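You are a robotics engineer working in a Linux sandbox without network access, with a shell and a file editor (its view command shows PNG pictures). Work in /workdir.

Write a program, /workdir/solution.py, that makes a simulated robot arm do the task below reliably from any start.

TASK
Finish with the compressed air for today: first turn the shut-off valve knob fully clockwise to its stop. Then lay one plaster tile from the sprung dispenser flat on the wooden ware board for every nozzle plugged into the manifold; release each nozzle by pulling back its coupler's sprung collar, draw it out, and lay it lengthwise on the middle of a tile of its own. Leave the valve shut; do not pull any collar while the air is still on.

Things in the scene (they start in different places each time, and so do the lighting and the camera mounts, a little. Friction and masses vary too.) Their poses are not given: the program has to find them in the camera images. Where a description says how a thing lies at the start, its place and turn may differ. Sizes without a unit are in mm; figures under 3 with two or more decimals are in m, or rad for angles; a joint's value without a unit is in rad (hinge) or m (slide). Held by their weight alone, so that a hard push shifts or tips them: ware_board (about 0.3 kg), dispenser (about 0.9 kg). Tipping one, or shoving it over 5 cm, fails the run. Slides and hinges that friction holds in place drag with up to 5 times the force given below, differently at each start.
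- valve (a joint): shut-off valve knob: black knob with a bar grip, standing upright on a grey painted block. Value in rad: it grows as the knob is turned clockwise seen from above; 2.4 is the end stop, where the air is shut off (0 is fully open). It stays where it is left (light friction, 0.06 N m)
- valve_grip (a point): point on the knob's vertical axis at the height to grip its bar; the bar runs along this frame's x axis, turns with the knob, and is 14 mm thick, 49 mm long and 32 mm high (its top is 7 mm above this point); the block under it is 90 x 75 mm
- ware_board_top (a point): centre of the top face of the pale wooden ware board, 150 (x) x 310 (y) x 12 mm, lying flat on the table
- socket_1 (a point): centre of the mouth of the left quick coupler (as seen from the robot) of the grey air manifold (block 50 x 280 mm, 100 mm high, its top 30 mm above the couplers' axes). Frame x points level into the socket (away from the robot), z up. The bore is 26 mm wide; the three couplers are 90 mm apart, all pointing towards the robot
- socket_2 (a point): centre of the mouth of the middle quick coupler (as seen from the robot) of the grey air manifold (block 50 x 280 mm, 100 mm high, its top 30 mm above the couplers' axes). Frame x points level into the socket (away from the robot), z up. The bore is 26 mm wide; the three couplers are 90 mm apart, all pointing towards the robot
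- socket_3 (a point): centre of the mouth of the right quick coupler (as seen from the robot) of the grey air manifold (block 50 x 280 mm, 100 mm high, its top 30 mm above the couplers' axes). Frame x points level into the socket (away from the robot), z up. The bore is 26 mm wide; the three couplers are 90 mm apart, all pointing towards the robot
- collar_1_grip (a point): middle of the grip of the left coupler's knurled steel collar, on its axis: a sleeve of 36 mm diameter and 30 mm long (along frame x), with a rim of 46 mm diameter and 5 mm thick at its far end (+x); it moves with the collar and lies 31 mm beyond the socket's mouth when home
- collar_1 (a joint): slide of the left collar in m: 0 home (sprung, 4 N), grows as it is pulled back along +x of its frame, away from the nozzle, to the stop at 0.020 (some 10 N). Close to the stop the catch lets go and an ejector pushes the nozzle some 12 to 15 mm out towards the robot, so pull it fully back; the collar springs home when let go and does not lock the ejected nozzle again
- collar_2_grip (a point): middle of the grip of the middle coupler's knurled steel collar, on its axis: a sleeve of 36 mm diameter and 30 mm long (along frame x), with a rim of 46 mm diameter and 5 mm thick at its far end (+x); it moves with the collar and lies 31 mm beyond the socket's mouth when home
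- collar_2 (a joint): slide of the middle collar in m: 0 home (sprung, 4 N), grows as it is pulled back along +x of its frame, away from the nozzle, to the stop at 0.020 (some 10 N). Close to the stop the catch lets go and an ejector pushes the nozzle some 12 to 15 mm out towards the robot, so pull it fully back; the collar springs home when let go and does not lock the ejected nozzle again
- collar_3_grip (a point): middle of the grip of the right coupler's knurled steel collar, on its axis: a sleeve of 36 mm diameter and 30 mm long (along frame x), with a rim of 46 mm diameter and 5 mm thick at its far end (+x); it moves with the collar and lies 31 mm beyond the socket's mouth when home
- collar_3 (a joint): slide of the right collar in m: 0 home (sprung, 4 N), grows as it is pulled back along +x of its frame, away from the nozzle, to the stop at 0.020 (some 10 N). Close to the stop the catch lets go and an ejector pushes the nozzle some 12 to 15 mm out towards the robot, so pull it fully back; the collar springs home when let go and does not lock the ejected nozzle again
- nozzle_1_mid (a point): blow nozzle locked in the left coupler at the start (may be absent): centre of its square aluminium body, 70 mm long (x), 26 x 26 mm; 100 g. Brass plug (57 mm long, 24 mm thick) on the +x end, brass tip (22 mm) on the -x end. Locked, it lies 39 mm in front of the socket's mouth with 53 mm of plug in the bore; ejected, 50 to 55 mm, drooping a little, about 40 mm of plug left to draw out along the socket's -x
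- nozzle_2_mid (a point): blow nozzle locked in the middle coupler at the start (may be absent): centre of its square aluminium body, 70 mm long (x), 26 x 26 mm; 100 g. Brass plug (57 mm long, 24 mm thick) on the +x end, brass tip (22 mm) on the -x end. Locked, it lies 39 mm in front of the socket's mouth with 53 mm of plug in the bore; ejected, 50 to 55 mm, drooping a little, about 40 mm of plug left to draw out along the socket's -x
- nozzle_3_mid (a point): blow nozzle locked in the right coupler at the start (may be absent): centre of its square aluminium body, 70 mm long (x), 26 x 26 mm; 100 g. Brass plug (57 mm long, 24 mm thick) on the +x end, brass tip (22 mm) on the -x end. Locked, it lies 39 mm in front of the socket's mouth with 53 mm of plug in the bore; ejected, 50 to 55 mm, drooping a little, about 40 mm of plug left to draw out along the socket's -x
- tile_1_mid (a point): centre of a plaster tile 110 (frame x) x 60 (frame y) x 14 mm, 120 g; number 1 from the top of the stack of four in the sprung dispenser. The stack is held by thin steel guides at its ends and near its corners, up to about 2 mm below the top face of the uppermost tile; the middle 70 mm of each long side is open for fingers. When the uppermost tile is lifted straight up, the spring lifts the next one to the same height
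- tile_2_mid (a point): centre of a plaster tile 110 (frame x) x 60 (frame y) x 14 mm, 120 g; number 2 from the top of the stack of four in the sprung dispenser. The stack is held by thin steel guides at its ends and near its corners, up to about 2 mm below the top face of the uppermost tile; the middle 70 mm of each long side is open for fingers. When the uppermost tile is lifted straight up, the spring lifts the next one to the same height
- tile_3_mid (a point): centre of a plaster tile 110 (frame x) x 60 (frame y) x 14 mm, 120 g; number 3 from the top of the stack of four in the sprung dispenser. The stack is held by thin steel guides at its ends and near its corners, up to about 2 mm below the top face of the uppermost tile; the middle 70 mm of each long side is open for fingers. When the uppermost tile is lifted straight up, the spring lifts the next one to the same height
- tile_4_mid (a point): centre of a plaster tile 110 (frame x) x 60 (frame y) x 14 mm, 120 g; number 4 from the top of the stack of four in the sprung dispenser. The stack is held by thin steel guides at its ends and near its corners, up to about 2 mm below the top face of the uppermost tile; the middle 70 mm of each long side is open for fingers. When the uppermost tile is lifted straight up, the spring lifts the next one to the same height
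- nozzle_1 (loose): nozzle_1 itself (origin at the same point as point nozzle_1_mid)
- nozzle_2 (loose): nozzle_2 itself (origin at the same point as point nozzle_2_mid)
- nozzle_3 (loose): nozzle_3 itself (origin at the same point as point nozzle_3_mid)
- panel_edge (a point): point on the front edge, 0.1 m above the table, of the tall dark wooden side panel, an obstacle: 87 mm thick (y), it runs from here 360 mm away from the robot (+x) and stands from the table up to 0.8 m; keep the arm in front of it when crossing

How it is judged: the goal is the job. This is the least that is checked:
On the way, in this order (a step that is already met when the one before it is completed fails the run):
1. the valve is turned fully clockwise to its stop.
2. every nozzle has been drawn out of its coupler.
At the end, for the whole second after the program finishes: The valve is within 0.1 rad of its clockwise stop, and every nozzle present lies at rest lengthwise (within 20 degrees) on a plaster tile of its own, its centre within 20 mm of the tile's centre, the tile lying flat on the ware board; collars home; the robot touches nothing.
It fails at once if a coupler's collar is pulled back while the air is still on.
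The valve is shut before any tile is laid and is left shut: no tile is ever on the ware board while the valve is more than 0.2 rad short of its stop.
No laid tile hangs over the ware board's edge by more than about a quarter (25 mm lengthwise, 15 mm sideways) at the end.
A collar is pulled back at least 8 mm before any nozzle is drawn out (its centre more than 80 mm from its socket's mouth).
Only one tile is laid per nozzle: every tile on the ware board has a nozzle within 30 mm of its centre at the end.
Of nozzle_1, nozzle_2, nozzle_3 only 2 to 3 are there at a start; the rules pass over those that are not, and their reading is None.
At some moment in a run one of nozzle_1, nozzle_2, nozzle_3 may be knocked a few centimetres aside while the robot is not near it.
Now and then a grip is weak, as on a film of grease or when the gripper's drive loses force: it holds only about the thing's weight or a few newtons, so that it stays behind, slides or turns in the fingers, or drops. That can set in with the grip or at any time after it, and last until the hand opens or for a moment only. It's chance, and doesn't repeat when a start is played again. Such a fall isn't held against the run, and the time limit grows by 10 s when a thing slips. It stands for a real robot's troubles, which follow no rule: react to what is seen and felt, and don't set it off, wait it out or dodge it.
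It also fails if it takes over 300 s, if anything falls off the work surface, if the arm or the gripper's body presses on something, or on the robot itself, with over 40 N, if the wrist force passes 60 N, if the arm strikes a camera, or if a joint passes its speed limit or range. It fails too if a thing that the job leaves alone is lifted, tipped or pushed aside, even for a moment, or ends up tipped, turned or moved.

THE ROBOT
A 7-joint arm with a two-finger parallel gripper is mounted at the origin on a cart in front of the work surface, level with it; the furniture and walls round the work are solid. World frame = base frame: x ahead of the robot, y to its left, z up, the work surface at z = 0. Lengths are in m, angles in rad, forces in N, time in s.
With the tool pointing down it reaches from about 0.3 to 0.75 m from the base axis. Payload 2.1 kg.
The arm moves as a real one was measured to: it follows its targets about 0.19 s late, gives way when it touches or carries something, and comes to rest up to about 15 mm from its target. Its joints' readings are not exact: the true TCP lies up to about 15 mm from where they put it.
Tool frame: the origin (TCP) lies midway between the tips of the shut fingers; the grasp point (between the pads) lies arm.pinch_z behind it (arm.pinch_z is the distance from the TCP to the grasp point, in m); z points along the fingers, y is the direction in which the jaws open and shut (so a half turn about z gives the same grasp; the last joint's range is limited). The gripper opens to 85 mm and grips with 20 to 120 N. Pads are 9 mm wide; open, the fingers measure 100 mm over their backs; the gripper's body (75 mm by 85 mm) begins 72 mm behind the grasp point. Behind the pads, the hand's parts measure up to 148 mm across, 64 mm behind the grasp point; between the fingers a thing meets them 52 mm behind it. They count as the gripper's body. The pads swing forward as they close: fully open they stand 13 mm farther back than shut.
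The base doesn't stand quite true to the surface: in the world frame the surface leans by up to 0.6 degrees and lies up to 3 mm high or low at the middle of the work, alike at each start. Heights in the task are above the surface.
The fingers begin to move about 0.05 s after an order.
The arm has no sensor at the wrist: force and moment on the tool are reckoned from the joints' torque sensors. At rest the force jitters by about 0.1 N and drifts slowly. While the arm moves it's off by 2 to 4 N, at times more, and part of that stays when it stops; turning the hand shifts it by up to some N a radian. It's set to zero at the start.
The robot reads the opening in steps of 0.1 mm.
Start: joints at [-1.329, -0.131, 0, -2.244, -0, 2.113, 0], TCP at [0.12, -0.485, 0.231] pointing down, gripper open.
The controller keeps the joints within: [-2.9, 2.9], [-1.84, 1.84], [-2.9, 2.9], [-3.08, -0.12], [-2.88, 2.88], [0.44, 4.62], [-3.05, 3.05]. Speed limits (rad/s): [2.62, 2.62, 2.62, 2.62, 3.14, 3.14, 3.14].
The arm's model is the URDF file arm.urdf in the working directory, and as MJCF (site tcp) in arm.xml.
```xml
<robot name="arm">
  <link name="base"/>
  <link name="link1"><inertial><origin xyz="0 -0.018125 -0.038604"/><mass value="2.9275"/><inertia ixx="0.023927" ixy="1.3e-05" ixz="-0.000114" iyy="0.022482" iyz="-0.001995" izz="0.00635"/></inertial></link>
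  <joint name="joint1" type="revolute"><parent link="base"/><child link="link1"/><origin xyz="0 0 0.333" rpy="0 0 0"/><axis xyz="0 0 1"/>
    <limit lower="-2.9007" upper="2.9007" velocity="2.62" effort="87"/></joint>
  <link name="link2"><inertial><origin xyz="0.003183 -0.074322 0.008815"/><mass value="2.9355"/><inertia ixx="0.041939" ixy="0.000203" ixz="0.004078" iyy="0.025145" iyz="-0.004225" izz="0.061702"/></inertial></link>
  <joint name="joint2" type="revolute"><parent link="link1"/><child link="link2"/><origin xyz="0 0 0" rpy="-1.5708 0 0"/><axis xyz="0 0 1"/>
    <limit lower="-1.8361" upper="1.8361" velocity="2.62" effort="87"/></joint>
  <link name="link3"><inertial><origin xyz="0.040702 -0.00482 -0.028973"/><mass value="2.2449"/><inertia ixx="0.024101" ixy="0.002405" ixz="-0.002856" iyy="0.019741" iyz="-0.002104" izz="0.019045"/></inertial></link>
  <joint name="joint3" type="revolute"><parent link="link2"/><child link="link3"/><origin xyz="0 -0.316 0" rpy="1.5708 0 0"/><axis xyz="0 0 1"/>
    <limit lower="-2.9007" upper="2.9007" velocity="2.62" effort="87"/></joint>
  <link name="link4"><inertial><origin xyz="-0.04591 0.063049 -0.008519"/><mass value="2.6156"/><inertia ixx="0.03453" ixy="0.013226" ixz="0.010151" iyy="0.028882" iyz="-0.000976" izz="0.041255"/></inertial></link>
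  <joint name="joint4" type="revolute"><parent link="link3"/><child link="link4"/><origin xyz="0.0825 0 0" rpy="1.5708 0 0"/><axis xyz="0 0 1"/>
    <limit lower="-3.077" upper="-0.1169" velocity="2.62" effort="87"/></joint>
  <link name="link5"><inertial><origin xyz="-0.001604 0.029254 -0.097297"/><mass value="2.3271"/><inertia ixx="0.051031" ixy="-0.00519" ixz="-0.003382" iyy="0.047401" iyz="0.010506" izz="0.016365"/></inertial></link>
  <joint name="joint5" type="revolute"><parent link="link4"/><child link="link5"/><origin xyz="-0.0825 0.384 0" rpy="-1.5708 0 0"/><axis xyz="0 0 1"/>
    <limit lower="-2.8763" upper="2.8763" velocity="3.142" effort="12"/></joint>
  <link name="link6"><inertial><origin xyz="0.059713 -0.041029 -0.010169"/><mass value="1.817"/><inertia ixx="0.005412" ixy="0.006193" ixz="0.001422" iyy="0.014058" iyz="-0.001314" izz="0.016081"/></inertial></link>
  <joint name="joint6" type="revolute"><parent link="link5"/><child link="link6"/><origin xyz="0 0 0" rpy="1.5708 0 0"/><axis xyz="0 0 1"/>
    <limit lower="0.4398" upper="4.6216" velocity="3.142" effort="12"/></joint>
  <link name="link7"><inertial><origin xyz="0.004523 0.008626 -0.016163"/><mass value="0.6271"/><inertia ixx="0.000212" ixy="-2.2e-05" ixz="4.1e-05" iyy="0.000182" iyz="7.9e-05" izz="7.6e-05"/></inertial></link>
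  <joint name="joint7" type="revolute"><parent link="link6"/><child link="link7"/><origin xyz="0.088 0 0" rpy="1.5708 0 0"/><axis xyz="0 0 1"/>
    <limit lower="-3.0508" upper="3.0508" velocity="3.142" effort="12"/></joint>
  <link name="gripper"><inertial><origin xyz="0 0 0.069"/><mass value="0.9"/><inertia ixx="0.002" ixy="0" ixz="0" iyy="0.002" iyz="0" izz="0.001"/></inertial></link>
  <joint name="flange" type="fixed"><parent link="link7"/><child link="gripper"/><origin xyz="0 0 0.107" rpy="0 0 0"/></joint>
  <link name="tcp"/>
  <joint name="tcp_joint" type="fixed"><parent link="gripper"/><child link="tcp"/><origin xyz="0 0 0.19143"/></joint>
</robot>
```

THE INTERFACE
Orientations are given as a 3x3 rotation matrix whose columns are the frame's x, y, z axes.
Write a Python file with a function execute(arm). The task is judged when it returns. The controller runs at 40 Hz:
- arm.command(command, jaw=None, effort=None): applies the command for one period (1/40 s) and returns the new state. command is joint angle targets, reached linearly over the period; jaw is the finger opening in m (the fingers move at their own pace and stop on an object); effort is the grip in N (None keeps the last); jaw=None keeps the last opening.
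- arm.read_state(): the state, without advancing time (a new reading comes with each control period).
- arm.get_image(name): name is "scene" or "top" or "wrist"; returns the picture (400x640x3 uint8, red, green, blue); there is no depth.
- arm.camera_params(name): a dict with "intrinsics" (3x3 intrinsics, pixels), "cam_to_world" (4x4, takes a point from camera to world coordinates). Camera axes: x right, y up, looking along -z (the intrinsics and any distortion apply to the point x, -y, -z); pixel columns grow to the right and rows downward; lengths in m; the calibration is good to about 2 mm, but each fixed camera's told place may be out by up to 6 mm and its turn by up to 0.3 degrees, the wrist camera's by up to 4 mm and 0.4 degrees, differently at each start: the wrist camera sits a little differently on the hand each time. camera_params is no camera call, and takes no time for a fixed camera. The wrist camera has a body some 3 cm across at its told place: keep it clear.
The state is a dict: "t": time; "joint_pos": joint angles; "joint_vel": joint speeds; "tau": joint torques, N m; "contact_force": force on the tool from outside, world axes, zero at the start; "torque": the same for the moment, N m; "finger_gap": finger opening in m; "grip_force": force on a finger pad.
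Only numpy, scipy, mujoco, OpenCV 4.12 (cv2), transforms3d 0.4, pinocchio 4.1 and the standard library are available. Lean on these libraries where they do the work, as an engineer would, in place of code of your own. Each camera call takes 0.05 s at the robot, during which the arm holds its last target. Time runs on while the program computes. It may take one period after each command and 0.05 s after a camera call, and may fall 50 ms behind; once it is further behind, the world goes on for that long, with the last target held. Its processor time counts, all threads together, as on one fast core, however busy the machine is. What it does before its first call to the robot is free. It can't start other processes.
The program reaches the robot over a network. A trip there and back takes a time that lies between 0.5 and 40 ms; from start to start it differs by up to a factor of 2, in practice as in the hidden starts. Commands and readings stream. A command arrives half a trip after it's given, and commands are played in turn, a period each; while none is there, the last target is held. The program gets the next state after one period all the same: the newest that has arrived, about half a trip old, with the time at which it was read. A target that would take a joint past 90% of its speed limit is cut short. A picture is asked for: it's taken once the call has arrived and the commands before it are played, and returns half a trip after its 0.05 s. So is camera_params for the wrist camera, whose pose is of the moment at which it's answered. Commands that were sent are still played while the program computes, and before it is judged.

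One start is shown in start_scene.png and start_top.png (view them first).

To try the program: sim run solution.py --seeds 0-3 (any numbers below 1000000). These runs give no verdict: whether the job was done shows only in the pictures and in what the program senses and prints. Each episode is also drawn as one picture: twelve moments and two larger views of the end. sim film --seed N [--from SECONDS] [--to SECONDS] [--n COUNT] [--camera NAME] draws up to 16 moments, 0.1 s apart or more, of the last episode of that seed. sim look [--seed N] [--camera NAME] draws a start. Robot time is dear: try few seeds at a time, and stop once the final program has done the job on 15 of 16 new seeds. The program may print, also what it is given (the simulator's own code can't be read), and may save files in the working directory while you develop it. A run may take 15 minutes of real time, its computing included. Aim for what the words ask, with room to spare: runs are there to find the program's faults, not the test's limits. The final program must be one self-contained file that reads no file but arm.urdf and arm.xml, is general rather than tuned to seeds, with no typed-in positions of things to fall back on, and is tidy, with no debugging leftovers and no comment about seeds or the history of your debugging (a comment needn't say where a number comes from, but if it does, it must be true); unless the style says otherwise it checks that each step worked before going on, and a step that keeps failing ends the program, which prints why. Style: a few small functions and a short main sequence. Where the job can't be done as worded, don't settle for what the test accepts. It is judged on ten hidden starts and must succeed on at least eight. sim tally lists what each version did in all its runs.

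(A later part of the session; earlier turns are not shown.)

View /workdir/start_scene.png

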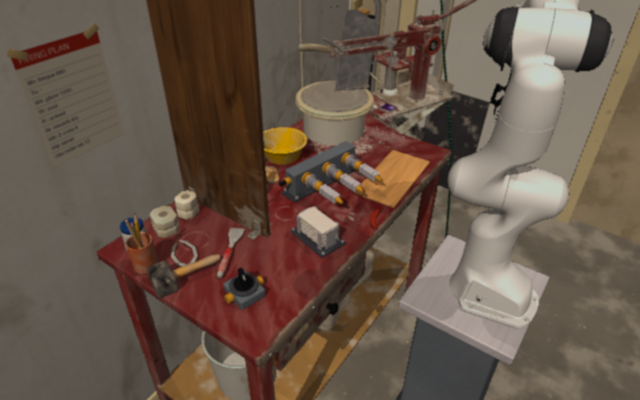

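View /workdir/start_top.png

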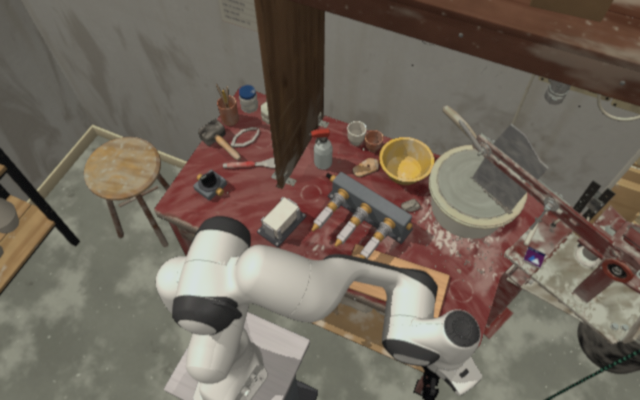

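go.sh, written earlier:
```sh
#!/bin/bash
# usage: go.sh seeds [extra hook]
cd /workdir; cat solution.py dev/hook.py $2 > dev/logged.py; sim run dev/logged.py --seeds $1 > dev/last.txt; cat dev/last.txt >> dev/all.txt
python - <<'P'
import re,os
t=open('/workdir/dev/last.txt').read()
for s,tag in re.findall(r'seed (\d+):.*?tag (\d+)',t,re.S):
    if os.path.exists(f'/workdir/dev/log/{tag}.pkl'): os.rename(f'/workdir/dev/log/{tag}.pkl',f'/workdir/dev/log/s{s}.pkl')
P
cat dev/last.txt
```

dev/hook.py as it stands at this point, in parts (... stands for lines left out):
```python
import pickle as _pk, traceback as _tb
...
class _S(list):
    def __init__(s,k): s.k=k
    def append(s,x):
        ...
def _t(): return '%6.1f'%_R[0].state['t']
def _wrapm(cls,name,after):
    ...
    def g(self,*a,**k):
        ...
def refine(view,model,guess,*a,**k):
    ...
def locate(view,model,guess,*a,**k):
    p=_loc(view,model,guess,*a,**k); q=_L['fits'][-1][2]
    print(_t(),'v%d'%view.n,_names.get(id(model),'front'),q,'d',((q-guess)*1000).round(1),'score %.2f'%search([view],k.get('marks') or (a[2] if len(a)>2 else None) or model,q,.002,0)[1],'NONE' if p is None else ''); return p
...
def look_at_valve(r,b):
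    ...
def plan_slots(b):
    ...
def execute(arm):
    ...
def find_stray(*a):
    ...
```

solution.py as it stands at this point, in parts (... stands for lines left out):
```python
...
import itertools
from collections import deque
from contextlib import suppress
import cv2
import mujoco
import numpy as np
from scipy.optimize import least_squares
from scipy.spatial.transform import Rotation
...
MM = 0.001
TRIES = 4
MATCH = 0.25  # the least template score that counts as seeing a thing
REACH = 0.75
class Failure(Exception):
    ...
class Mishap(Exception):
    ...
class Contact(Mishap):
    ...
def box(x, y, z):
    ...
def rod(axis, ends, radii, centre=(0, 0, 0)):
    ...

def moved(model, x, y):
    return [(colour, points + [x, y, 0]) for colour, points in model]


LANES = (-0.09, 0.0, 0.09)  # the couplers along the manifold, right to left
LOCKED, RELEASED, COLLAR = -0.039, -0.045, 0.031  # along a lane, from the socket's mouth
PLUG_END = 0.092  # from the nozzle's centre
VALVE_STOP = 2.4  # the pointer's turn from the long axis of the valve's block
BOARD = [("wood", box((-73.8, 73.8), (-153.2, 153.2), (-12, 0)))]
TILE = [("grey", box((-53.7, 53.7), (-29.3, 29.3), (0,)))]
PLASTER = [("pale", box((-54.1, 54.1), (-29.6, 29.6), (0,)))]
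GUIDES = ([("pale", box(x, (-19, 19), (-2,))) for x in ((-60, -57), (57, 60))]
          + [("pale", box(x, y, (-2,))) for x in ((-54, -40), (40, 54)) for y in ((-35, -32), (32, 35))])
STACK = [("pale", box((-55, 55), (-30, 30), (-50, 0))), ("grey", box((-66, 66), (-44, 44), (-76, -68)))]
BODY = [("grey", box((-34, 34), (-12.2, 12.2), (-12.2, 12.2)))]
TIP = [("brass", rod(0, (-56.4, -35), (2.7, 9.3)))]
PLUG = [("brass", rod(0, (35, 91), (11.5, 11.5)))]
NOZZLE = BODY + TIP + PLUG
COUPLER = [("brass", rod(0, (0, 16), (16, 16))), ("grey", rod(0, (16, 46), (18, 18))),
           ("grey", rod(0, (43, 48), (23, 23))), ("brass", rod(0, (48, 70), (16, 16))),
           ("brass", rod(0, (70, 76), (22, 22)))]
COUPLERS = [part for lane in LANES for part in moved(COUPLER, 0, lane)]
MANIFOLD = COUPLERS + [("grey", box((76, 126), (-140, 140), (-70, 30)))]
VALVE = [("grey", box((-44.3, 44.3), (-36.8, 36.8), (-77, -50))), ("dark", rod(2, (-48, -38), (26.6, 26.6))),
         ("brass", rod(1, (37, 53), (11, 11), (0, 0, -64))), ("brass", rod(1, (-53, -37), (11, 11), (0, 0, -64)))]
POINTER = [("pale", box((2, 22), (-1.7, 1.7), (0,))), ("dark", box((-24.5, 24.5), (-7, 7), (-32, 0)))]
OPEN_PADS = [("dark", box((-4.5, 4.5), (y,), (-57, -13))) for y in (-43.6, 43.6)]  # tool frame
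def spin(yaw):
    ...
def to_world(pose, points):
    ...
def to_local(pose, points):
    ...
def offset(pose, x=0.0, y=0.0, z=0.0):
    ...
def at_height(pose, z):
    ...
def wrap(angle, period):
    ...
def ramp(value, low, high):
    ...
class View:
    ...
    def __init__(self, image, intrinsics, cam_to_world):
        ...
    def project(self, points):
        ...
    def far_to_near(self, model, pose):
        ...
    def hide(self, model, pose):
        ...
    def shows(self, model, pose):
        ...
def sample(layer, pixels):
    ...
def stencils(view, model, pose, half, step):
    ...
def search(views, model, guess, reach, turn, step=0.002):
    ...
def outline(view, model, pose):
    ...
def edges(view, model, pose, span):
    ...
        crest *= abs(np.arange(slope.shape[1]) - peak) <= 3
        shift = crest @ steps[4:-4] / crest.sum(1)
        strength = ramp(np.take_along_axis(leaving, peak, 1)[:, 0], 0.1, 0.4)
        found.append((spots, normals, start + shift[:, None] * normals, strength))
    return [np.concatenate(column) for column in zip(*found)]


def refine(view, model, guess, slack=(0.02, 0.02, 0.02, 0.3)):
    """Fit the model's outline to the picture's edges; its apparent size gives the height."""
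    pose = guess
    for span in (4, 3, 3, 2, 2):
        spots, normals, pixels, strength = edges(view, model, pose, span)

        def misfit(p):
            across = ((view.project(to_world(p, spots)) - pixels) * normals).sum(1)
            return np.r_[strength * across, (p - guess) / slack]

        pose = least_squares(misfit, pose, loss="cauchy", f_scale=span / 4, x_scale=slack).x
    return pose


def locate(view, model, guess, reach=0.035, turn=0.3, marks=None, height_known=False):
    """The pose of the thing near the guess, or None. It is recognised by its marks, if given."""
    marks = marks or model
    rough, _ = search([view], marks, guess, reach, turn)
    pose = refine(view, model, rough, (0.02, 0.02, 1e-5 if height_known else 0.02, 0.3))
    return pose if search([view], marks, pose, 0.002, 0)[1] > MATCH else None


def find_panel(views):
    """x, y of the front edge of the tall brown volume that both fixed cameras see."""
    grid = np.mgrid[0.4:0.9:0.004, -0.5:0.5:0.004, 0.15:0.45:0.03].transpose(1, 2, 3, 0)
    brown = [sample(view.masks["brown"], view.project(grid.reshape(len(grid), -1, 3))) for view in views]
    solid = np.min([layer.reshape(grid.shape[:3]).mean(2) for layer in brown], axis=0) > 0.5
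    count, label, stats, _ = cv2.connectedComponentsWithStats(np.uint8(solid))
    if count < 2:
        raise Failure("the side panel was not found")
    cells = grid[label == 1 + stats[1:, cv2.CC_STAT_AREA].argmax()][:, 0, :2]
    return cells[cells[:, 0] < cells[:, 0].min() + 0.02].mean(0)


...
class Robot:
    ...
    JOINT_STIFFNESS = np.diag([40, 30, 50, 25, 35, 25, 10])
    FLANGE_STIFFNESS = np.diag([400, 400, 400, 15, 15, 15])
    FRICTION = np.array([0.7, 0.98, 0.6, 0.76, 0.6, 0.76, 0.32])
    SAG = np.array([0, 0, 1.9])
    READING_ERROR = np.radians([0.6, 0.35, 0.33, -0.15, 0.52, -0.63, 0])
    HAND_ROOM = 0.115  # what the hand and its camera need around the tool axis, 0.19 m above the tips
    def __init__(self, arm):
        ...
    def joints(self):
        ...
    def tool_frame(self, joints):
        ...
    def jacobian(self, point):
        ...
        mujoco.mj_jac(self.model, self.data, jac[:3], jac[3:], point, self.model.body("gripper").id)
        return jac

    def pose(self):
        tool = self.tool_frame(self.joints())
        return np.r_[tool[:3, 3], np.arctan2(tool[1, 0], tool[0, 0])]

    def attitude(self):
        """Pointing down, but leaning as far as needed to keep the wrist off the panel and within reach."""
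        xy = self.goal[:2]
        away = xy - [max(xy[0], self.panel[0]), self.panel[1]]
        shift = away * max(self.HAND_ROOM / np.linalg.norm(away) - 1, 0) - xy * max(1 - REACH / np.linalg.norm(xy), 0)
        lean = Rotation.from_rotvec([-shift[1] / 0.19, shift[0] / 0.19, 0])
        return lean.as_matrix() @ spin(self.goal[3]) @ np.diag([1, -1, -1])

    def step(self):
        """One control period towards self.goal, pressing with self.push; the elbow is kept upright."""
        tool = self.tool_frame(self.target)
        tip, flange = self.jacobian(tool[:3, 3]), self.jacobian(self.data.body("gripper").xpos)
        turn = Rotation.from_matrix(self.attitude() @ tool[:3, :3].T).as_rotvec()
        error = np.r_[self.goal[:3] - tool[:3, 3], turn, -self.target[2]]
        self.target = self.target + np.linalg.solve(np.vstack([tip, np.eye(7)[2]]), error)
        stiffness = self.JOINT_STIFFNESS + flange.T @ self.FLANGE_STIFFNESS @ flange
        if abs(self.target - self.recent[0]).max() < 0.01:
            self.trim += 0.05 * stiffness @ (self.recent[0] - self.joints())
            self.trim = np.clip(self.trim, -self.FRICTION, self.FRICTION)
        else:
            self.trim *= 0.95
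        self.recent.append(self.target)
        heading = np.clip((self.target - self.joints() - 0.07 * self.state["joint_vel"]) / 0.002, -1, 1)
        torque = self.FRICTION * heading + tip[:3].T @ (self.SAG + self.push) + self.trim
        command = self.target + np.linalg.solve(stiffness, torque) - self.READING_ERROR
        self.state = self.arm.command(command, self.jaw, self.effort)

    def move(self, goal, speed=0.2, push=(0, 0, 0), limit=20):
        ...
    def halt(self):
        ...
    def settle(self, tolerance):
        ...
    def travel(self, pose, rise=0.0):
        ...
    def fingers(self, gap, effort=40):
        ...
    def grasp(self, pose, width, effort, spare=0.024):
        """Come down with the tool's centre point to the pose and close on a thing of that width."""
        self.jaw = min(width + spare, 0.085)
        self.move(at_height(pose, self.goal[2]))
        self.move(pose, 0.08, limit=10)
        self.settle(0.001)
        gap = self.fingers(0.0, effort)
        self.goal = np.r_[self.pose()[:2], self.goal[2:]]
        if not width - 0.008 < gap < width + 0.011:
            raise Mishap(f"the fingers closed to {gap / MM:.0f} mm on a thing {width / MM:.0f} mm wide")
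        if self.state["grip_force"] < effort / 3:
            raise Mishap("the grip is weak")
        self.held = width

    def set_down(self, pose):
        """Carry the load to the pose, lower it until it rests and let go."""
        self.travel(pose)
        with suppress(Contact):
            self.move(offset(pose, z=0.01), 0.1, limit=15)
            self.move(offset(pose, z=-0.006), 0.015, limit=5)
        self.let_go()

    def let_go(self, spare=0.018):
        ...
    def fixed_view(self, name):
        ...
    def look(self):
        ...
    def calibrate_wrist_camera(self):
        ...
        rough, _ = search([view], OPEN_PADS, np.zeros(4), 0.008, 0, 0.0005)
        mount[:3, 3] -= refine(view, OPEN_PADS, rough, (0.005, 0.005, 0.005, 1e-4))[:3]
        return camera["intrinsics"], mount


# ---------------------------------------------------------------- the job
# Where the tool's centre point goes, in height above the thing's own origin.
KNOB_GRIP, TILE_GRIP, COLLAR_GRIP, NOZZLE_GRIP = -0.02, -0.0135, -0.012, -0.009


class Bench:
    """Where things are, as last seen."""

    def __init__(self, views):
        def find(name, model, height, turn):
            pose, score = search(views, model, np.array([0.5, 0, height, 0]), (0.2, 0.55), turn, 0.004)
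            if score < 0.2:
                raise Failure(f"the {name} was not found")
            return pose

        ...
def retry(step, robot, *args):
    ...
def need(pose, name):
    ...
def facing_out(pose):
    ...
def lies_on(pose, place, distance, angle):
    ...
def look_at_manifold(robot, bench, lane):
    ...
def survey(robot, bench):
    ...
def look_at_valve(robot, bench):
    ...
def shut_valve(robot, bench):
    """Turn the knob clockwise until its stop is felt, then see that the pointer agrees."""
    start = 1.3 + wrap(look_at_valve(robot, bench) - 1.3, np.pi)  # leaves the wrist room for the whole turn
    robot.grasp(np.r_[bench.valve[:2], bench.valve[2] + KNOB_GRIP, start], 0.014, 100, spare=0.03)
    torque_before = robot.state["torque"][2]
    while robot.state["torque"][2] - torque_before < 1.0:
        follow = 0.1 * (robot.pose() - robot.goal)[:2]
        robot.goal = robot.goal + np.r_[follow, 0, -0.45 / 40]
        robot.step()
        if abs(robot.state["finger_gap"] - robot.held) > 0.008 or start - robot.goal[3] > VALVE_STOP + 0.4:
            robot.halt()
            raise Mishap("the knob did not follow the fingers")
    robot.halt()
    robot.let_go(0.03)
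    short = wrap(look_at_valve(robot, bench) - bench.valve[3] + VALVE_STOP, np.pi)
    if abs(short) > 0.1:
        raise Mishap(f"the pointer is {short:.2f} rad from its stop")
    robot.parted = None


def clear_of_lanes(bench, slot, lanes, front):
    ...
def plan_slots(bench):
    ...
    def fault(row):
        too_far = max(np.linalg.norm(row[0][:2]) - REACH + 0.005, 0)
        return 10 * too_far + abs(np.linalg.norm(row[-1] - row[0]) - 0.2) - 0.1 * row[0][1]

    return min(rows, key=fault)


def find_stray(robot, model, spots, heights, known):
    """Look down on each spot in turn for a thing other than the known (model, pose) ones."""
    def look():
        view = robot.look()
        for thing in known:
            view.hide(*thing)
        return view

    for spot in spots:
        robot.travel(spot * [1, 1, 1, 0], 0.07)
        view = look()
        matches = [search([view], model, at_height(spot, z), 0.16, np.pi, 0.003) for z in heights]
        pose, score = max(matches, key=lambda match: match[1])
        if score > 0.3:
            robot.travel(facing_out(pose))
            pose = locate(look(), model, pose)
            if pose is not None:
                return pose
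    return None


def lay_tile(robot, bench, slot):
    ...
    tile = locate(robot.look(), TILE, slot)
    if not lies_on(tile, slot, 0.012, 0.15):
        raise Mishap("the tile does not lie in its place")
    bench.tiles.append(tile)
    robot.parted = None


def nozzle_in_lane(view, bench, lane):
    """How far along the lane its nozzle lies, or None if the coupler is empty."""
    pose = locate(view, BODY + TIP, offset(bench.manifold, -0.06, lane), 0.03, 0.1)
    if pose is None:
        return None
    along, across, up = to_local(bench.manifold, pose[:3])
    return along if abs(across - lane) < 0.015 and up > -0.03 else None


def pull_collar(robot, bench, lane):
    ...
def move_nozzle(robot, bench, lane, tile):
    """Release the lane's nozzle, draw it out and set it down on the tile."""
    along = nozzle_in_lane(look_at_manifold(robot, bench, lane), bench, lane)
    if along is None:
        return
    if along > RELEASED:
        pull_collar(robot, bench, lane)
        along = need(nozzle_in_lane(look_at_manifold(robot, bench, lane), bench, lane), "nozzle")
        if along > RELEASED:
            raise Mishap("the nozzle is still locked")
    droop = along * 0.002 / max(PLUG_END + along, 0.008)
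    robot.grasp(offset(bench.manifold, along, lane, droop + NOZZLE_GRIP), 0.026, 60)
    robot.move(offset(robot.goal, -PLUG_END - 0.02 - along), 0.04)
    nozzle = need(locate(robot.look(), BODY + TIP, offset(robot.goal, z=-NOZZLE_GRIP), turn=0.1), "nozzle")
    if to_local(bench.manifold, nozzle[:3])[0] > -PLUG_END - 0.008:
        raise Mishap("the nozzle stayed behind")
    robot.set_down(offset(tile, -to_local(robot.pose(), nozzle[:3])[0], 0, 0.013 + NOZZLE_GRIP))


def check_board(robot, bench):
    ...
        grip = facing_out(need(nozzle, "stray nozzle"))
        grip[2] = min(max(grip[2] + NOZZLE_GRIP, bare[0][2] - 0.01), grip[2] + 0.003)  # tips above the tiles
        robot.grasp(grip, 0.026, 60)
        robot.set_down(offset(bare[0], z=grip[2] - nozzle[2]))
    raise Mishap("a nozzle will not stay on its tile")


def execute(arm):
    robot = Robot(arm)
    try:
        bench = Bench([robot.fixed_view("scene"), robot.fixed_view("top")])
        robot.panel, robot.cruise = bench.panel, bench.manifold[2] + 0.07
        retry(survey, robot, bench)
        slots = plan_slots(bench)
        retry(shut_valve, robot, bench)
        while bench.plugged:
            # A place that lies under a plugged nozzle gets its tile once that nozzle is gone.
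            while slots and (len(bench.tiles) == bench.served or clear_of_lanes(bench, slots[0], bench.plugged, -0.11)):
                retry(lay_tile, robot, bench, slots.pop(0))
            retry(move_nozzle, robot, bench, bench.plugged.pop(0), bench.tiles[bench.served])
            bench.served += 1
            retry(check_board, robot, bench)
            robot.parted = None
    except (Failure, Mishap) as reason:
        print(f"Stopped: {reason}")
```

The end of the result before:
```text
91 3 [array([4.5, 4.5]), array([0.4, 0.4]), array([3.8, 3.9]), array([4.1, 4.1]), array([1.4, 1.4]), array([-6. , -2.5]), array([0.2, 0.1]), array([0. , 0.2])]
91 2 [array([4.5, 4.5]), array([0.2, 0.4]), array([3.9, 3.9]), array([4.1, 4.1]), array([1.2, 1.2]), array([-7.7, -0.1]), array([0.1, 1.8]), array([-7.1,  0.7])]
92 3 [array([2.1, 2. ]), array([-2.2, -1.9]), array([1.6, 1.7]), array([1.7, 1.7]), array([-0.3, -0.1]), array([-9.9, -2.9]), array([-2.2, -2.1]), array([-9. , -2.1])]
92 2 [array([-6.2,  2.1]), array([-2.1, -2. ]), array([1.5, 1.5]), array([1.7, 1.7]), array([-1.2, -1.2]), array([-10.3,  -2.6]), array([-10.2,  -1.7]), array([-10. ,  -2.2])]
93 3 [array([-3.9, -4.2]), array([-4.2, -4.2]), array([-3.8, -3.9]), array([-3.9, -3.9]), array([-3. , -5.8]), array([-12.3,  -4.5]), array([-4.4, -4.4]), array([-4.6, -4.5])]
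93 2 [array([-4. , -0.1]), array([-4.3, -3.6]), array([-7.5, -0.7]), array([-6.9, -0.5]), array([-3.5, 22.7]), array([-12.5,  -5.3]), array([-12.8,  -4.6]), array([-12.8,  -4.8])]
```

```bash
cd /workdir; python - <<'E'
s=open('solution.py').read()
def rep(a,b):
    global s
    assert s.count(a)==1,a
    s=s.replace(a,b)
rep('(35, 91), (11.5, 11.5)','(35, 91.5), (11.6, 11.6)')
a=s.index('def locate');b=s.index('def find_panel')
s=s[:a]+'''def locate(view, model, guess, reach=0.035, turn=0.3, lift=0.008, marks=None):
    """The thing's pose, within reach, turn and lift of the guess, or None. It is recognised by its marks."""
    marks = marks or model
    levels = 0.01 * np.arange(-int(lift / 0.01), int(lift / 0.01) + 1)
    rough, _ = max((search([view], marks, offset(guess, z=z), reach, turn) for z in levels), key=lambda hit: hit[1])
    pose = refine(view, model, rough, (0.02, 0.02, lift + 1e-5, 0.3))
    return pose if search([view], marks, pose, 0.002, 0)[1] > MATCH else None


'''+s[b:]
rep('def refine(view, model, guess, slack=(0.02, 0.02, 0.02, 0.3)):','def refine(view, model, guess, slack):')
a=s.index('    def attitude');b=s.index('    def step')
s=s[:a]+'''    def lean(self, pose):
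        """The tilt from pointing down (a rotation vector) that keeps the wrist off the panel and within reach."""
        xy = pose[:2]
        away = xy - [max(xy[0], self.panel[0]), self.panel[1]]
        shift = away * max(self.HAND_ROOM / np.linalg.norm(away) - 1, 0) - xy * max(1 - REACH / np.linalg.norm(xy), 0)
        return np.array([-shift[1], shift[0], 0]) / 0.19

'''+s[b:]
rep('''        turn = Rotation.from_matrix(self.attitude() @ tool[:3, :3].T).as_rotvec()
''','''        axes = Rotation.from_rotvec(self.lean(self.goal)).as_matrix() @ spin(self.goal[3]) @ np.diag([1, -1, -1])
        turn = Rotation.from_matrix(axes @ tool[:3, :3].T).as_rotvec()
''')
rep('''        self.move(pose, 0.08, limit=10)
        self.settle(0.001)
''','''        with suppress(Contact):
            self.move(pose, 0.08, limit=10)
        self.settle(0.001)
        if self.pose()[2] > pose[2] + 0.004:
            raise Mishap("the fingers came down on something")
''')
rep('if score < 0.2:','if score < MATCH:')
rep('''    start = 1.3 + wrap(look_at_valve(robot, bench) - 1.3, np.pi)  # leaves the wrist room for the whole turn
''','''    best = np.arctan2(bench.valve[1], bench.valve[0]) + VALVE_STOP / 2  # leaves the wrist room for the whole turn
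    start = best + wrap(look_at_valve(robot, bench) - best, np.pi)
''')
rep('VALVE_STOP + 0.4','VALVE_STOP + 0.2')
a=s.index('def find_stray');b=s.index('def nozzle_in_lane')
s=s[:a]+'''def find_stray(robot, bench, model, marks, spots, lift, known):
    """Look down on each spot in turn for a loose thing other than the known (model, pose) ones."""
    known = known + [(MANIFOLD, bench.manifold), (VALVE, bench.valve), (STACK, bench.stack)]

    def spot_it(guess, reach, turn, lift):
        view = robot.look()
        for thing in known:
            view.hide(*thing)
        pose = locate(view, model, guess, reach, turn, lift, marks)
        graspable = pose is not None and view.shows(model, pose) and np.linalg.norm(robot.lean(pose)) < 0.3
        return pose if graspable else None

    for spot in spots:
        robot.travel(spot * [1, 1, 1, 0], 0.08)
        pose = spot_it(at_height(spot, bench.board[2] + lift), 0.16, np.pi, lift)
        if pose is not None:
            robot.travel(facing_out(pose))
            pose = spot_it(pose, 0.02, 0.2, 0.015)
        if pose is not None:
            return pose
    return None


def lay_tile(robot, bench, slot):
    """Lay a tile at the slot: the one that has just gone astray, or else the dispenser's top one."""
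    tile = None
    if robot.parted is not None:
        tile = find_stray(robot, bench, PLASTER, PLASTER, [robot.parted], 0.045, [(TILE, t) for t in bench.tiles])
        on_board = tile is not None and (abs(to_local(bench.board, tile[:3])[:2]) < (0.12, 0.2)).all()
        robot.parted = tile if on_board else None
    if tile is None:
        robot.travel(bench.stack)
        tile = need(locate(robot.look(), PLASTER + GUIDES, bench.stack, turn=0.6), "top tile")
        bench.stack = at_height(tile, bench.stack[2])
    robot.grasp(offset(facing_out(tile), z=TILE_GRIP), 0.06, 50)
    robot.set_down(offset(slot, z=TILE_GRIP))
    tile = locate(robot.look(), TILE, slot)
    if not lies_on(tile, slot, 0.012, 0.15):
        raise Mishap("the tile does not lie in its place")
    bench.tiles.append(tile)
    robot.parted = None


'''+s[b:]
a=s.index('    droop = along');b=s.index('def execute')
s=s[:a]+'''    droop = along * 0.002 / max(PLUG_END + along, 0.008)  # from the plug's play in the bore
    robot.grasp(offset(bench.manifold, along + BALANCE, lane, droop + NOZZLE_GRIP), 0.026, 60)
    robot.move(offset(robot.goal, -PLUG_END - 0.016 - along), 0.04)
    nozzle = need(locate(robot.look(), BODY + TIP, offset(robot.goal, -BALANCE, 0, -NOZZLE_GRIP), turn=0.1), "nozzle")
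    if to_local(bench.manifold, nozzle[:3])[0] > -PLUG_END - 0.006:
        raise Mishap("the nozzle stayed behind")
    robot.set_down(offset(tile, -to_local(robot.pose(), nozzle[:3])[0], 0, NOZZLE_HALF + NOZZLE_GRIP))


def check_board(robot, bench):
    """See that each served tile has its nozzle; pick up and lay again any that has not."""
    for _ in range(TRIES):
        robot.travel(offset(bench.board, 0.01), 0.08)
        view = robot.look()
        bench.tiles = [need(locate(view, TILE, tile, 0.025, lift=0), "tile") for tile in bench.tiles]
        known, bare = [(BODY + TIP, offset(bench.manifold, LOCKED, lane)) for lane in bench.plugged], []
        for tile in bench.tiles[:bench.served]:
            place = offset(tile, z=NOZZLE_HALF)
            nozzle = locate(view, NOZZLE, place, 0.02, np.pi, 0, TIP + PLUG)
            if lies_on(nozzle, place, 0.012, 0.2) and view.shows(BODY, nozzle):
                known.append((NOZZLE, nozzle))
            else:
                bare.append(tile)
        if not bare:
            return
        print("check board: a nozzle is off its tile")
        spots = [spot for spot in (robot.parted, bare[0], offset(bench.manifold, -0.06)) if spot is not None]
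        nozzle = need(find_stray(robot, bench, NOZZLE, TIP + PLUG, spots, 0.02, known), "stray nozzle")
        tile = min(bare, key=lambda tile: np.linalg.norm((tile - nozzle)[:2]))
        depth = np.clip(tile[2] + 0.003 - nozzle[2], NOZZLE_GRIP, 0.003)  # keeps the fingertips above the tiles
        grip = facing_out(offset(nozzle, BALANCE, 0, depth))
        robot.grasp(grip, 0.026, 60, spare=0.016)
        robot.set_down(offset(tile, -to_local(grip, nozzle[:3])[0], 0, NOZZLE_HALF + depth))
    raise Mishap("a nozzle will not stay on its tile")


'''+s[b:]
rep('''PLUG_END = 0.092  # from the nozzle's centre
''','''NOZZLE_HALF, PLUG_END = 0.013, 0.092  # from the nozzle's centre
BALANCE = 0.01  # a nozzle is gripped this far towards its heavy plug
''')
rep('-0.02, -0.0135,','-0.02, -0.014,')
rep('locate(view, BODY + TIP, offset(bench.manifold, -0.06, lane), 0.03, 0.1)','locate(view, BODY + TIP, offset(bench.manifold, -0.06, lane), 0.03, 0.1)')
open('solution.py','w').write(s)
h=open('dev/hook.py').read()
h=h.replace("(a[2] if len(a)>2 else None)","(a[3] if len(a)>3 else None)")
open('dev/hook.py','w').write(h)
E
cat > dev/brief.sh <<'E'
grep -v -E "fingers \(0\.0[1-9]|COUPLERS|halt|  tag|printed|drawn|mount" "$@" | cut -c1-170
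E
chmod +x dev/brief.sh; time dev/go.sh 2,3,9,16 | dev/brief.sh
```

```text
seed 2: ran (119.46 s, 2.77 s of it while the program computed)
  peaks (forces smoothed over 0.04 s; joint_speed as a share of its limit): {'wrist_N': 20.1, 'joint_speed': 0.56}
    rough [0.5992 0.1614] [0.44   0.428  0.074  0.0924] [0.44  0.248 0.074 0.   ] [ 0.54  -0.068  0.07   0.   ] [ 0.476  -0.372   0.012   0.0924]
       3.0 v3 BOARD [ 0.4751 -0.3696  0.0173  0.1146] d [-0.9  2.4  5.3 22.2] score 0.95 
       5.1 v4 front [ 0.5023 -0.1586  0.07    0.021 ] d [19.9  1.8 -0.4 -5.8] score 0.91 
       5.1 v4 front [ 0.4654 -0.0501  0.0721  0.0814] d [-14.6  20.3   1.7  54.7] score 0.06 NONE
       5.1 v4 front [0.4976 0.0198 0.0713 0.0285] d [20.   0.3  0.9  1.7] score 0.87 
    plugged [-0.09, 0.09] slots [np.float64(-0.09), np.float64(0.11)]
       9.2 v5 VALVE [ 0.4308  0.4487  0.0711 -0.0142] d [  -9.2   20.7   -2.9 -106.6] score 0.76 
       9.2 valve reading 2.450156619129762 short -1.418801426472001
      14.3   fingers (0.0, 100) 9.8 err [-0.8 -1.3  0.  -1.9] z 0.0512 F [-2.  -0.1 -0.2]
      21.9 v6 VALVE [ 0.4313  0.4481  0.07   -0.0142] d [ 0.6 -0.6 -1.1  0. ] score 0.78 
      21.9 valve reading 0.7288785198918737 short 0.0015036829041168431
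      23.8 v7 front [ 0.4331  0.2564  0.0753 -0.0267] d [ -6.9   8.4   1.3 -26.7] score 0.77 
      26.5   fingers (0.0, 50) 56.9 err [ 0.1  0.2 -0.   2. ] z 0.0613 F [-0.  -0.1  0.4]
      36.3 v8 TILE [ 0.4759 -0.4602  0.0331  0.1112] d [ 0.4 -0.   1.8 -3.4] score 0.96 
      39.9 v9 front [ 0.4329  0.2565  0.0755 -0.0269] d [-0.2  0.1  1.5 -0.2] score 0.75 
      42.7   fingers (0.0, 50) 56.8 err [ 0.  -0.6 -0.5  1. ] z 0.0610 F [0.2 0.3 1.4]
      51.8 v10 TILE [ 0.4526 -0.261   0.0322  0.113 ] d [-0.   0.5  0.9 -1.6] score 0.96 
      53.4 v11 front [ 0.5032 -0.159   0.072   0.02  ] d [21.6 -1.   2.  16.9] score 0.92 
      56.4   fingers (0.0, 60) 32.4 err [-0.2 -0.2  0.   0.7] z 0.0580 F [ 0.1  0.1 -0.6]
      61.6 v12 front [ 0.4888 -0.1596  0.0693  0.0177] d [ 7.5 -1.9 -0.3 17.1] score 0.91 
      64.9   fingers (0.0, 60) 23.6 err [-0.1 -0.7 -0.1  0.1] z 0.0579 F [ 0.6 -0.  -0.7]
      67.2 v13 front [ 0.4328 -0.1578  0.0698 -0.0286] d [ -0.5   0.6   2.9 -29.1] score 0.78 
      76.9 v14 TILE [ 0.4754 -0.4586  0.0331  0.1118] d [-0.4  1.6  0.   0.6] score 0.90 
      76.9 v14 TILE [ 0.4546 -0.2619  0.0322  0.114 ] d [ 2. -1.  0.  1.] score 0.90 
      76.9 v14 NOZZLE [ 0.4572 -0.4491  0.0461  1.0844] d [-18.2   9.5   0.  972.6] score 0.21 NONE
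    check board: a nozzle is off its tile
      76.9 STRAY SEARCH
      78.3 v15 NOZZLE [ 0.4358 -0.3874  0.0222  0.1844] d [-50.4  71.6 -15.1  73.3] score 0.71 
      80.4 v16 NOZZLE [ 0.4367 -0.3901  0.0242  0.1875] d [ 0.9 -2.7  2.   3.1] score 0.73 
      80.4 stray [ 0.4367 -0.3901  0.0242  0.1875]
      83.5   fingers (0.0, 60) 23.0 err [ 0.3 -0.   0.6  1.4] z 0.0278 F [-0.8  1.4 -1.5]
      92.4 v17 TILE [ 0.4753 -0.4586  0.0331  0.1111] d [-0.2 -0.   0.  -0.7] score 0.80 
      92.4 v17 TILE [ 0.4546 -0.2619  0.0322  0.1139] d [ 0.   0.   0.  -0.1] score 0.90 
      92.4 v17 NOZZLE [ 0.4725 -0.4577  0.0461  0.1096] d [-2.8  0.9 -0.  -1.5] score 0.68 
      94.9 v18 front [0.4966 0.0209 0.0698 0.0214] d [19.8  1.3  0.2 -5.6] score 0.91 
      97.8   fingers (0.0, 60) 32.2 err [-0.2  0.1 -0.1 -0.2] z 0.0575 F [-0.1  0.8 -0.5]
     103.1 v19 front [0.4821 0.0205 0.067  0.018 ] d [ 5.4  1.1 -2.2 -9.6] score 0.92 
     106.3   fingers (0.0, 60) 23.6 err [ 0.2 -0.5 -0.1 -0.8] z 0.0572 F [-0.1  0.8 -0.3]
     108.5 v20 front [0.4282 0.0172 0.068  0.0144] d [ -0.8  -0.3   1.7 -13.2] score 0.80 
     118.0 v21 TILE [ 0.4752 -0.4585  0.0331  0.1126] d [-0.   0.1  0.   1.6] score 0.80 
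     118.0 v21 TILE [ 0.4545 -0.2618  0.0322  0.1139] d [-0.1  0.1  0.   0.1] score 0.82 
     118.0 v21 NOZZLE [ 0.4725 -0.4576  0.0461  0.1101] d [-2.7  0.9 -0.  -2.6] score 0.68 
     118.0 v21 NOZZLE [ 0.4565 -0.2623  0.0452  0.1238] d [ 2.  -0.5  0.   9.9] score 0.64 
     118.0 end
seed 3: ran (102.44 s, 2.09 s of it while the program computed)
  peaks (forces smoothed over 0.04 s; joint_speed as a share of its limit): {'wrist_N': 20.1, 'joint_speed': 0.56}
    rough [0.6061 0.1594] [ 0.484   0.304   0.074  -0.0924] [ 0.444   0.096   0.074  -0.3696] [ 0.504 -0.096  0.07  -0.1  ] [ 0.564 -0.428  0.012  0.   ]
       3.3 v3 BOARD [ 0.5645 -0.4178  0.0174 -0.0463] d [  0.5  10.2   5.4 -46.3] score 0.96 
       5.6 v4 front [ 0.4526 -0.1706  0.0702 -0.1096] d [20.1 -1.  -2.7 -9.7] score 0.89 
       5.6 v4 front [ 0.4621 -0.0815  0.0719 -0.1037] d [20.6 -1.4 -1.  -3.7] score 0.87 
       5.6 v4 front [ 0.4587  0.0369  0.0845 -0.3799] d [   8.3   27.5   11.7 -279.9] score 0.24 NONE
    plugged [-0.09, 0.0] slots [np.float64(-0.085), np.float64(0.115)]
       9.8 v5 VALVE [ 0.4787  0.3263  0.0763 -0.1176] d [ -5.3  22.3   2.3 -25.2] score 0.63 
       9.8 valve reading 2.377960294646152 short -1.387662063847272
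      14.8   fingers (0.0, 100) 9.3 err [ 0.4 -0.   0.  -1.9] z 0.0563 F [-0.8 -2.1 -1.4]
      22.3 v6 VALVE [ 0.4786  0.3266  0.0762 -0.1126] d [-0.1  0.2 -0.1  4.9] score 0.73 
      22.3 valve reading 0.6369734408526182 short 0.00799815084979727
      24.2 v7 front [ 0.436   0.1093  0.0756 -0.3796] d [ -8.   13.3   1.6 -10. ] score 0.69 
      26.9   fingers (0.0, 50) 56.9 err [-0.2  0.3 -0.3  1.3] z 0.0613 F [-1.  -0.4 -0.8]
      36.3 v8 TILE [ 0.5507 -0.5027  0.0352 -0.0471] d [ 0.2 -0.5  3.8 -0.8] score 0.94 
      39.6 v9 front [ 0.4345  0.1102  0.0777 -0.3796] d [-1.4  0.9  3.7 -0. ] score 0.67 
      42.4   fingers (0.0, 50) 56.6 err [-0.  -0.4 -0.3  0.3] z 0.0634 F [-1.4 -1.2 -1.1]
      51.0 v10 TILE [ 0.5607 -0.3032  0.0336 -0.0451] d [ 0.9 -0.7  2.2  1.3] score 0.95 
      52.5 v11 front [ 0.4528 -0.1713  0.0727 -0.0966] d [19.5 -1.8  3.2  5.6] score 0.87 
      55.4   fingers (0.0, 60) 32.4 err [-0.3  0.7  0.1 -1.5] z 0.0576 F [-2.5  0.2 -0.7]
      60.7 v12 front [ 0.4391 -0.1696  0.0696 -0.1047] d [ 5.6  0.  -0.  -3.2] score 0.89 
      64.0   fingers (0.0, 60) 23.6 err [ 0.1  0.3 -0.1 -2.3] z 0.0576 F [-1.8 -0.1 -2.5]
      66.3 v13 front [ 0.3848 -0.1633  0.069  -0.1155] d [ -1.    1.1   2.3 -14. ] score 0.76 
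      75.8 v14 TILE [ 0.5511 -0.5014  0.0352 -0.0464] d [0.4 1.3 0.  0.8] score 0.77 
      75.8 v14 TILE [ 0.563  -0.3069  0.0336 -0.0417] d [ 2.3 -3.8  0.   3.4] score 0.85 
      75.8 v14 NOZZLE [ 0.5559 -0.5025  0.0482 -0.0433] d [ 4.8 -1.1 -0.   3. ] score 0.64 
      78.1 v15 front [ 0.462  -0.0813  0.0716 -0.1041] d [20.4 -1.1 -1.1 -4.2] score 0.85 
      81.0   fingers (0.0, 60) 32.1 err [-0.1  0.9  0.1 -1.2] z 0.0607 F [-1.6  1.  -2. ]
      86.2 v16 front [ 0.4475 -0.0801  0.0686 -0.1049] d [ 6.1  0.3 -3.8 -5.5] score 0.87 
      89.5   fingers (0.0, 60) 23.3 err [ 0.3  0.5  0.  -1.5] z 0.0606 F [-0.8 -0.  -1.6]
      91.6 v17 front [ 0.3932 -0.0745  0.0656 -0.1118] d [ -0.8   0.6  -4.  -12.4] score 0.80 
     100.9 v18 TILE [ 0.5512 -0.5013  0.0352 -0.047 ] d [ 0.1  0.1  0.  -0.6] score 0.76 
     100.9 v18 TILE [ 0.5627 -0.307   0.0336 -0.0422] d [-0.3 -0.   0.  -0.6] score 0.76 
     100.9 v18 NOZZLE [ 0.556  -0.5025  0.0482 -0.0417] d [ 4.8 -1.2 -0.   5.3] score 0.64 
     100.9 v18 NOZZLE [ 0.5651 -0.3097  0.0466 -0.0444] d [ 2.4 -2.7 -0.  -2.2] score 0.65 
     100.9 end
seed 9: ran (151.48 s, 2.62 s of it while the program computed)
  peaks (forces smoothed over 0.04 s; joint_speed as a share of its limit): {'wrist_N': 20.34, 'joint_speed': 0.59}
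    rough [0.6048 0.1568] [0.492  0.236  0.074  0.6468] [ 0.488   0.404   0.074  -0.2772] [ 0.54 -0.06  0.07  0.1 ] [ 0.492 -0.28   0.012  0.   ]
       3.4 v3 BOARD [ 0.4951 -0.2744  0.0155 -0.0386] d [  3.1   5.6   3.5 -38.6] score 0.86 
       5.3 v4 front [ 0.5041 -0.1434  0.069   0.0584] d [ 16.7   3.8  -1.1 -40.3] score 0.82 
       5.3 v4 front [ 0.4977 -0.0538  0.0691  0.0706] d [ 19.2   3.8  -1.  -28.1] score 0.85 
       5.3 v4 front [0.4917 0.0352 0.0699 0.08  ] d [ 22.1   3.3  -0.1 -18.7] score 0.86 
    plugged [-0.09, 0.0, 0.09] slots [np.float64(-0.115), np.float64(-0.038), np.float64(0.04)]
       9.3 v5 VALVE [0.4863 0.2547 0.0731 0.6082] d [ -5.7  18.7  -0.9 -38.6] score 0.56 
       9.3 valve reading 3.0560532875270794 short -1.4353739594046449
      15.3   fingers (0.0, 100) 9.7 err [-0.2 -0.1 -0.2 -0.6] z 0.0529 F [-1.7 -2.3 -2.2]
      23.3 v6 VALVE [0.4861 0.2537 0.0745 0.599 ] d [-0.2 -1.   1.4 -9.3] score 0.64 
      23.3 valve reading 1.3564728360003744 short 0.015891730941086202
      26.3 v7 front [ 0.4728  0.4256  0.0738 -0.3621] d [-15.2  21.6  -0.2 -84.9] score 0.77 
      29.2   fingers (0.0, 50) 57.0 err [-0.  -0.3 -0.6  1.4] z 0.0592 F [-0.2  1.5 -1.3]
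      39.6 v8 TILE [ 0.4803 -0.3892  0.032  -0.041 ] d [-0.3 -0.3  2.5 -2.4] score 0.94 
      43.6 v9 front [ 0.4724  0.4259  0.0739 -0.361 ] d [-0.4  0.2 -0.1  1.2] score 0.76 
      47.3   fingers (0.0, 50) 56.9 err [ 0.1 -0.3 -0.4  0.6] z 0.0595 F [-0.9  0.4 -0.1]
      57.3 v10 TILE [ 0.4837 -0.3118  0.0311 -0.0416] d [ 0.1 -0.3  1.6 -2.9] score 0.93 
      59.0 v11 front [ 0.5043 -0.1439  0.0686  0.0826] d [18.8  0.5 -1.2 22.6] score 0.88 
      61.9   fingers (0.0, 60) 32.4 err [-0.1  0.3 -0.1  2.3] z 0.0577 F [-0.4  1.7 -1.6]
      67.2 v12 front [ 0.49   -0.1451  0.0652  0.0758] d [ 4.5 -0.4 -4.9 15.8] score 0.87 
      70.4   fingers (0.0, 60) 23.6 err [ 0.1 -0.2 -0.2 -0.8] z 0.0579 F [-1.3  1.2 -1.8]
      72.6 v13 front [ 0.438  -0.1468  0.0686  0.0588] d [ 0.3  0.9  1.6 -1.1] score 0.77 
      81.8 v14 TILE [ 0.4797 -0.3889  0.032  -0.0393] d [-0.6  0.3  0.   1.7] score 0.75 
      81.8 v14 TILE [ 0.4838 -0.3113  0.0311 -0.0419] d [ 0.1  0.5  0.  -0.4] score 0.90 
      81.8 v14 NOZZLE [ 0.4809 -0.3892  0.045  -0.0207] d [ 1.1 -0.3 -0.  18.6] score 0.52 
      86.3 v15 front [ 0.4725  0.4258  0.0738 -0.3604] d [ 0.  -0.  -0.2  0.5] score 0.76 
      89.9   fingers (0.0, 50) 57.0 err [-0.  -0.3 -0.5  0.5] z 0.0593 F [-0.8  0.7  0.3]
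     100.6 v16 TILE [ 0.4867 -0.2344  0.0301 -0.0393] d [ 0.1 -0.4  0.6 -0.7] score 0.93 
     102.4 v17 front [ 0.4977 -0.0541  0.0681  0.0712] d [19.2  1.5 -1.6  0.8] score 0.87 
     105.2   fingers (0.0, 60) 32.2 err [-0.3  0.3 -0.  -2. ] z 0.0577 F [-1.5  2.5 -1.4]
     110.5 v18 front [ 0.483  -0.0551  0.0656  0.0657] d [ 4.6  0.5 -4.1 -5.2] score 0.83 
     113.7   fingers (0.0, 60) 23.6 err [ 0.2  0.3 -0.1 -2. ] z 0.0576 F [-1.   1.6 -1.2]
     115.9 v19 front [ 0.4307 -0.058   0.0676  0.0623] d [-0.   0.7  0.9 -8.6] score 0.75 
     124.9 v20 TILE [ 0.4795 -0.3889  0.032  -0.0369] d [-0.2 -0.   0.   2.4] score 0.75 
     124.9 v20 TILE [ 0.4838 -0.3113  0.0311 -0.0407] d [-0.  -0.   0.   1.2] score 0.79 
     124.9 v20 TILE [ 0.487  -0.2344  0.0301 -0.0372] d [0.3 0.  0.  2.1] score 0.90 
     124.9 v20 NOZZLE [ 0.4803 -0.3898  0.045  -0.0129] d [ 0.8 -0.9 -0.  24. ] score 0.51 
     124.9 v20 NOZZLE [ 0.4844 -0.3112  0.0441 -0.0376] d [ 0.6  0.1 -0.   3.1] score 0.51 
     127.3 v21 front [0.4907 0.0359 0.0683 0.0674] d [19.5  1.6 -1.7 -4.1] score 0.86 
     130.2   fingers (0.0, 60) 32.2 err [-0.1  0.2 -0.1 -1.6] z 0.0579 F [-1.6  1.4 -1.9]
     135.4 v22 front [0.4761 0.0348 0.0653 0.066 ] d [ 5.   0.4 -4.7 -5.6] score 0.85 
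     138.6   fingers (0.0, 60) 23.5 err [ 0.2  0.  -0.1 -1.3] z 0.0579 F [-2.2  1.4 -1.1]
     140.8 v23 front [0.4234 0.031  0.0672 0.0609] d [ -0.1  -0.1   0.2 -10.6] score 0.71 
     149.8 v24 TILE [ 0.4796 -0.3889  0.032  -0.0392] d [ 0.1  0.   0.  -2.3] score 0.75 
     149.8 v24 TILE [ 0.4834 -0.3113  0.0311 -0.0416] d [-0.4  0.   0.  -0.9] score 0.80 
     149.8 v24 TILE [ 0.4871 -0.2343  0.0301 -0.0387] d [ 0.1  0.1 -0.  -1.5] score 0.81 
     149.8 v24 NOZZLE [ 0.4801 -0.3898  0.045  -0.0127] d [ 0.5 -0.9 -0.  26.5] score 0.51 
     149.8 v24 NOZZLE [ 0.4844 -0.3112  0.0441 -0.0397] d [ 0.9  0.1 -0.   1.9] score 0.51 
     149.8 v24 NOZZLE [ 0.4883 -0.2346  0.0431 -0.0464] d [ 1.2 -0.3  0.  -7.7] score 0.49 
     149.8 end
seed 16: ran (108.79 s, 2.17 s of it while the program computed)
  peaks (forces smoothed over 0.04 s; joint_speed as a share of its limit): {'wrist_N': 21.89, 'joint_speed': 0.58}
    rough [0.605  0.1593] [0.412 0.328 0.074 0.   ] [0.452  0.204  0.074  0.5544] [ 0.484  0.     0.07  -0.3  ] [ 0.508 -0.4    0.012  0.   ]
       3.2 v3 BOARD [ 0.5147 -0.3923  0.0161  0.0427] d [ 6.7  7.7  4.1 42.7] score 0.94 
       5.6 v4 front [ 0.423  -0.0683  0.0693 -0.317 ] d [ 19.2  -4.6  -0.9 -12.8] score 0.90 
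       5.6 v4 front [ 0.4142 -0.0098  0.0703 -0.2301] d [-16.6 -31.9   0.1  74.1] score 0.03 NONE
       5.6 v4 front [ 0.4769  0.1021  0.0682 -0.3002] d [19.2 -5.9 -2.   4. ] score 0.87 
    plugged [-0.09, 0.09] slots [np.float64(-0.085), np.float64(0.115)]
       8.7 v5 VALVE [ 0.404   0.3477  0.0721 -0.0003] d [-8.  19.7 -1.9 -0.3] score 0.72 
       8.7 valve reading 2.826212010154662 short -1.0566960400559768
      14.2   fingers (0.0, 100) 9.8 err [-0.3 -0.7 -0.2 -1.5] z 0.0520 F [-1.5  1.9 -0.7]
      22.6 v6 VALVE [0.4045 0.3471 0.0709 0.0011] d [ 0.5 -0.6 -1.2  1.3] score 0.77 
      22.6 valve reading 0.7480996632449783 short 0.0054483213942440045
      24.4 v7 front [0.4446 0.2173 0.0743 0.577 ] d [-7.4 13.3  0.3 22.6] score 0.63 
      27.1   fingers (0.0, 50) 57.0 err [-0.   0.3 -0.3  1.8] z 0.0600 F [2.2 3.  1. ]
      36.9 v8 TILE [ 0.5084 -0.4782  0.0324  0.0395] d [ 0.  -0.6  2.3 -3.2] score 0.95 
      40.4 v9 front [0.4445 0.2176 0.074  0.5767] d [-0.1  0.2  0.  -0.3] score 0.64 
      43.0   fingers (0.0, 50) 57.0 err [ 0.2 -0.4 -0.4  0.8] z 0.0596 F [1.2 1.1 0.2]
      52.6 v10 TILE [ 0.4998 -0.2778  0.0303  0.0415] d [-0.   0.   0.3 -1.2] score 0.94 
      54.3 v11 front [ 0.4233 -0.0693  0.0697 -0.3113] d [18.7 -6.2  1.1 -3.2] score 0.89 
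      57.2   fingers (0.0, 60) 32.4 err [ 0.1 -0.2  0.1 -1.5] z 0.0566 F [ 2.4 -0.3 -1. ]
      62.4 v12 front [ 0.4095 -0.0651  0.0664 -0.3104] d [ 4.6 -1.9 -1.9 -4.7] score 0.90 
      65.8   fingers (0.0, 60) 23.6 err [ 0.4 -0.1  0.2  0.7] z 0.0565 F [-0.1 -0.5  0.1]
      68.0 v13 front [ 0.3581 -0.0488  0.0679 -0.3326] d [ -1.4   0.1   2.6 -26.9] score 0.62 
      78.0 v14 TILE [ 0.5084 -0.4768  0.0324  0.0408] d [-0.   1.5  0.   1.3] score 0.79 
      78.0 v14 TILE [ 0.5016 -0.2784  0.0303  0.0428] d [ 1.8 -0.5  0.   1.2] score 0.88 
      78.0 v14 NOZZLE [ 0.5095 -0.4777  0.0454  0.0217] d [  1.1  -0.9  -0.  -19. ] score 0.63 
      82.9 v15 front [ 0.4763  0.1033  0.0691 -0.3051] d [19.4 -5.9 -0.9 -3.3] score 0.88 
      86.8   fingers (0.0, 60) 32.4 err [ 0.3  0.7  0.6 -3.3] z 0.0585 F [ 4.4  0.3 -2.9]
      92.1 v16 front [ 0.4627  0.1075  0.0672 -0.3072] d [ 5.7 -1.2 -2.2 -4.7] score 0.87 
      95.3   fingers (0.0, 60) 23.5 err [-0.   0.6 -0.1 -0.7] z 0.0575 F [ 0.3 -0.  -1.4]
      97.5 v17 front [ 0.4105  0.1234  0.0667 -0.3308] d [ -0.6  -0.2   0.1 -28.3] score 0.77 
     107.3 v18 TILE [ 0.5082 -0.4768  0.0324  0.0396] d [-0.1  0.   0.  -1.1] score 0.79 
     107.3 v18 TILE [ 0.5016 -0.2782  0.0303  0.0439] d [-0.1  0.1 -0.   1.1] score 0.80 
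     107.3 v18 NOZZLE [ 0.5094 -0.4776  0.0454  0.0216] d [  1.2  -0.8  -0.  -18.1] score 0.64 
     107.3 v18 NOZZLE [ 0.5048 -0.2778  0.0433  0.0145] d [  3.2   0.4  -0.  -29.3] score 0.63 
     107.3 end
4 run

real	5m46.032s
user	0m0.098s
sys	0m0.038s
```

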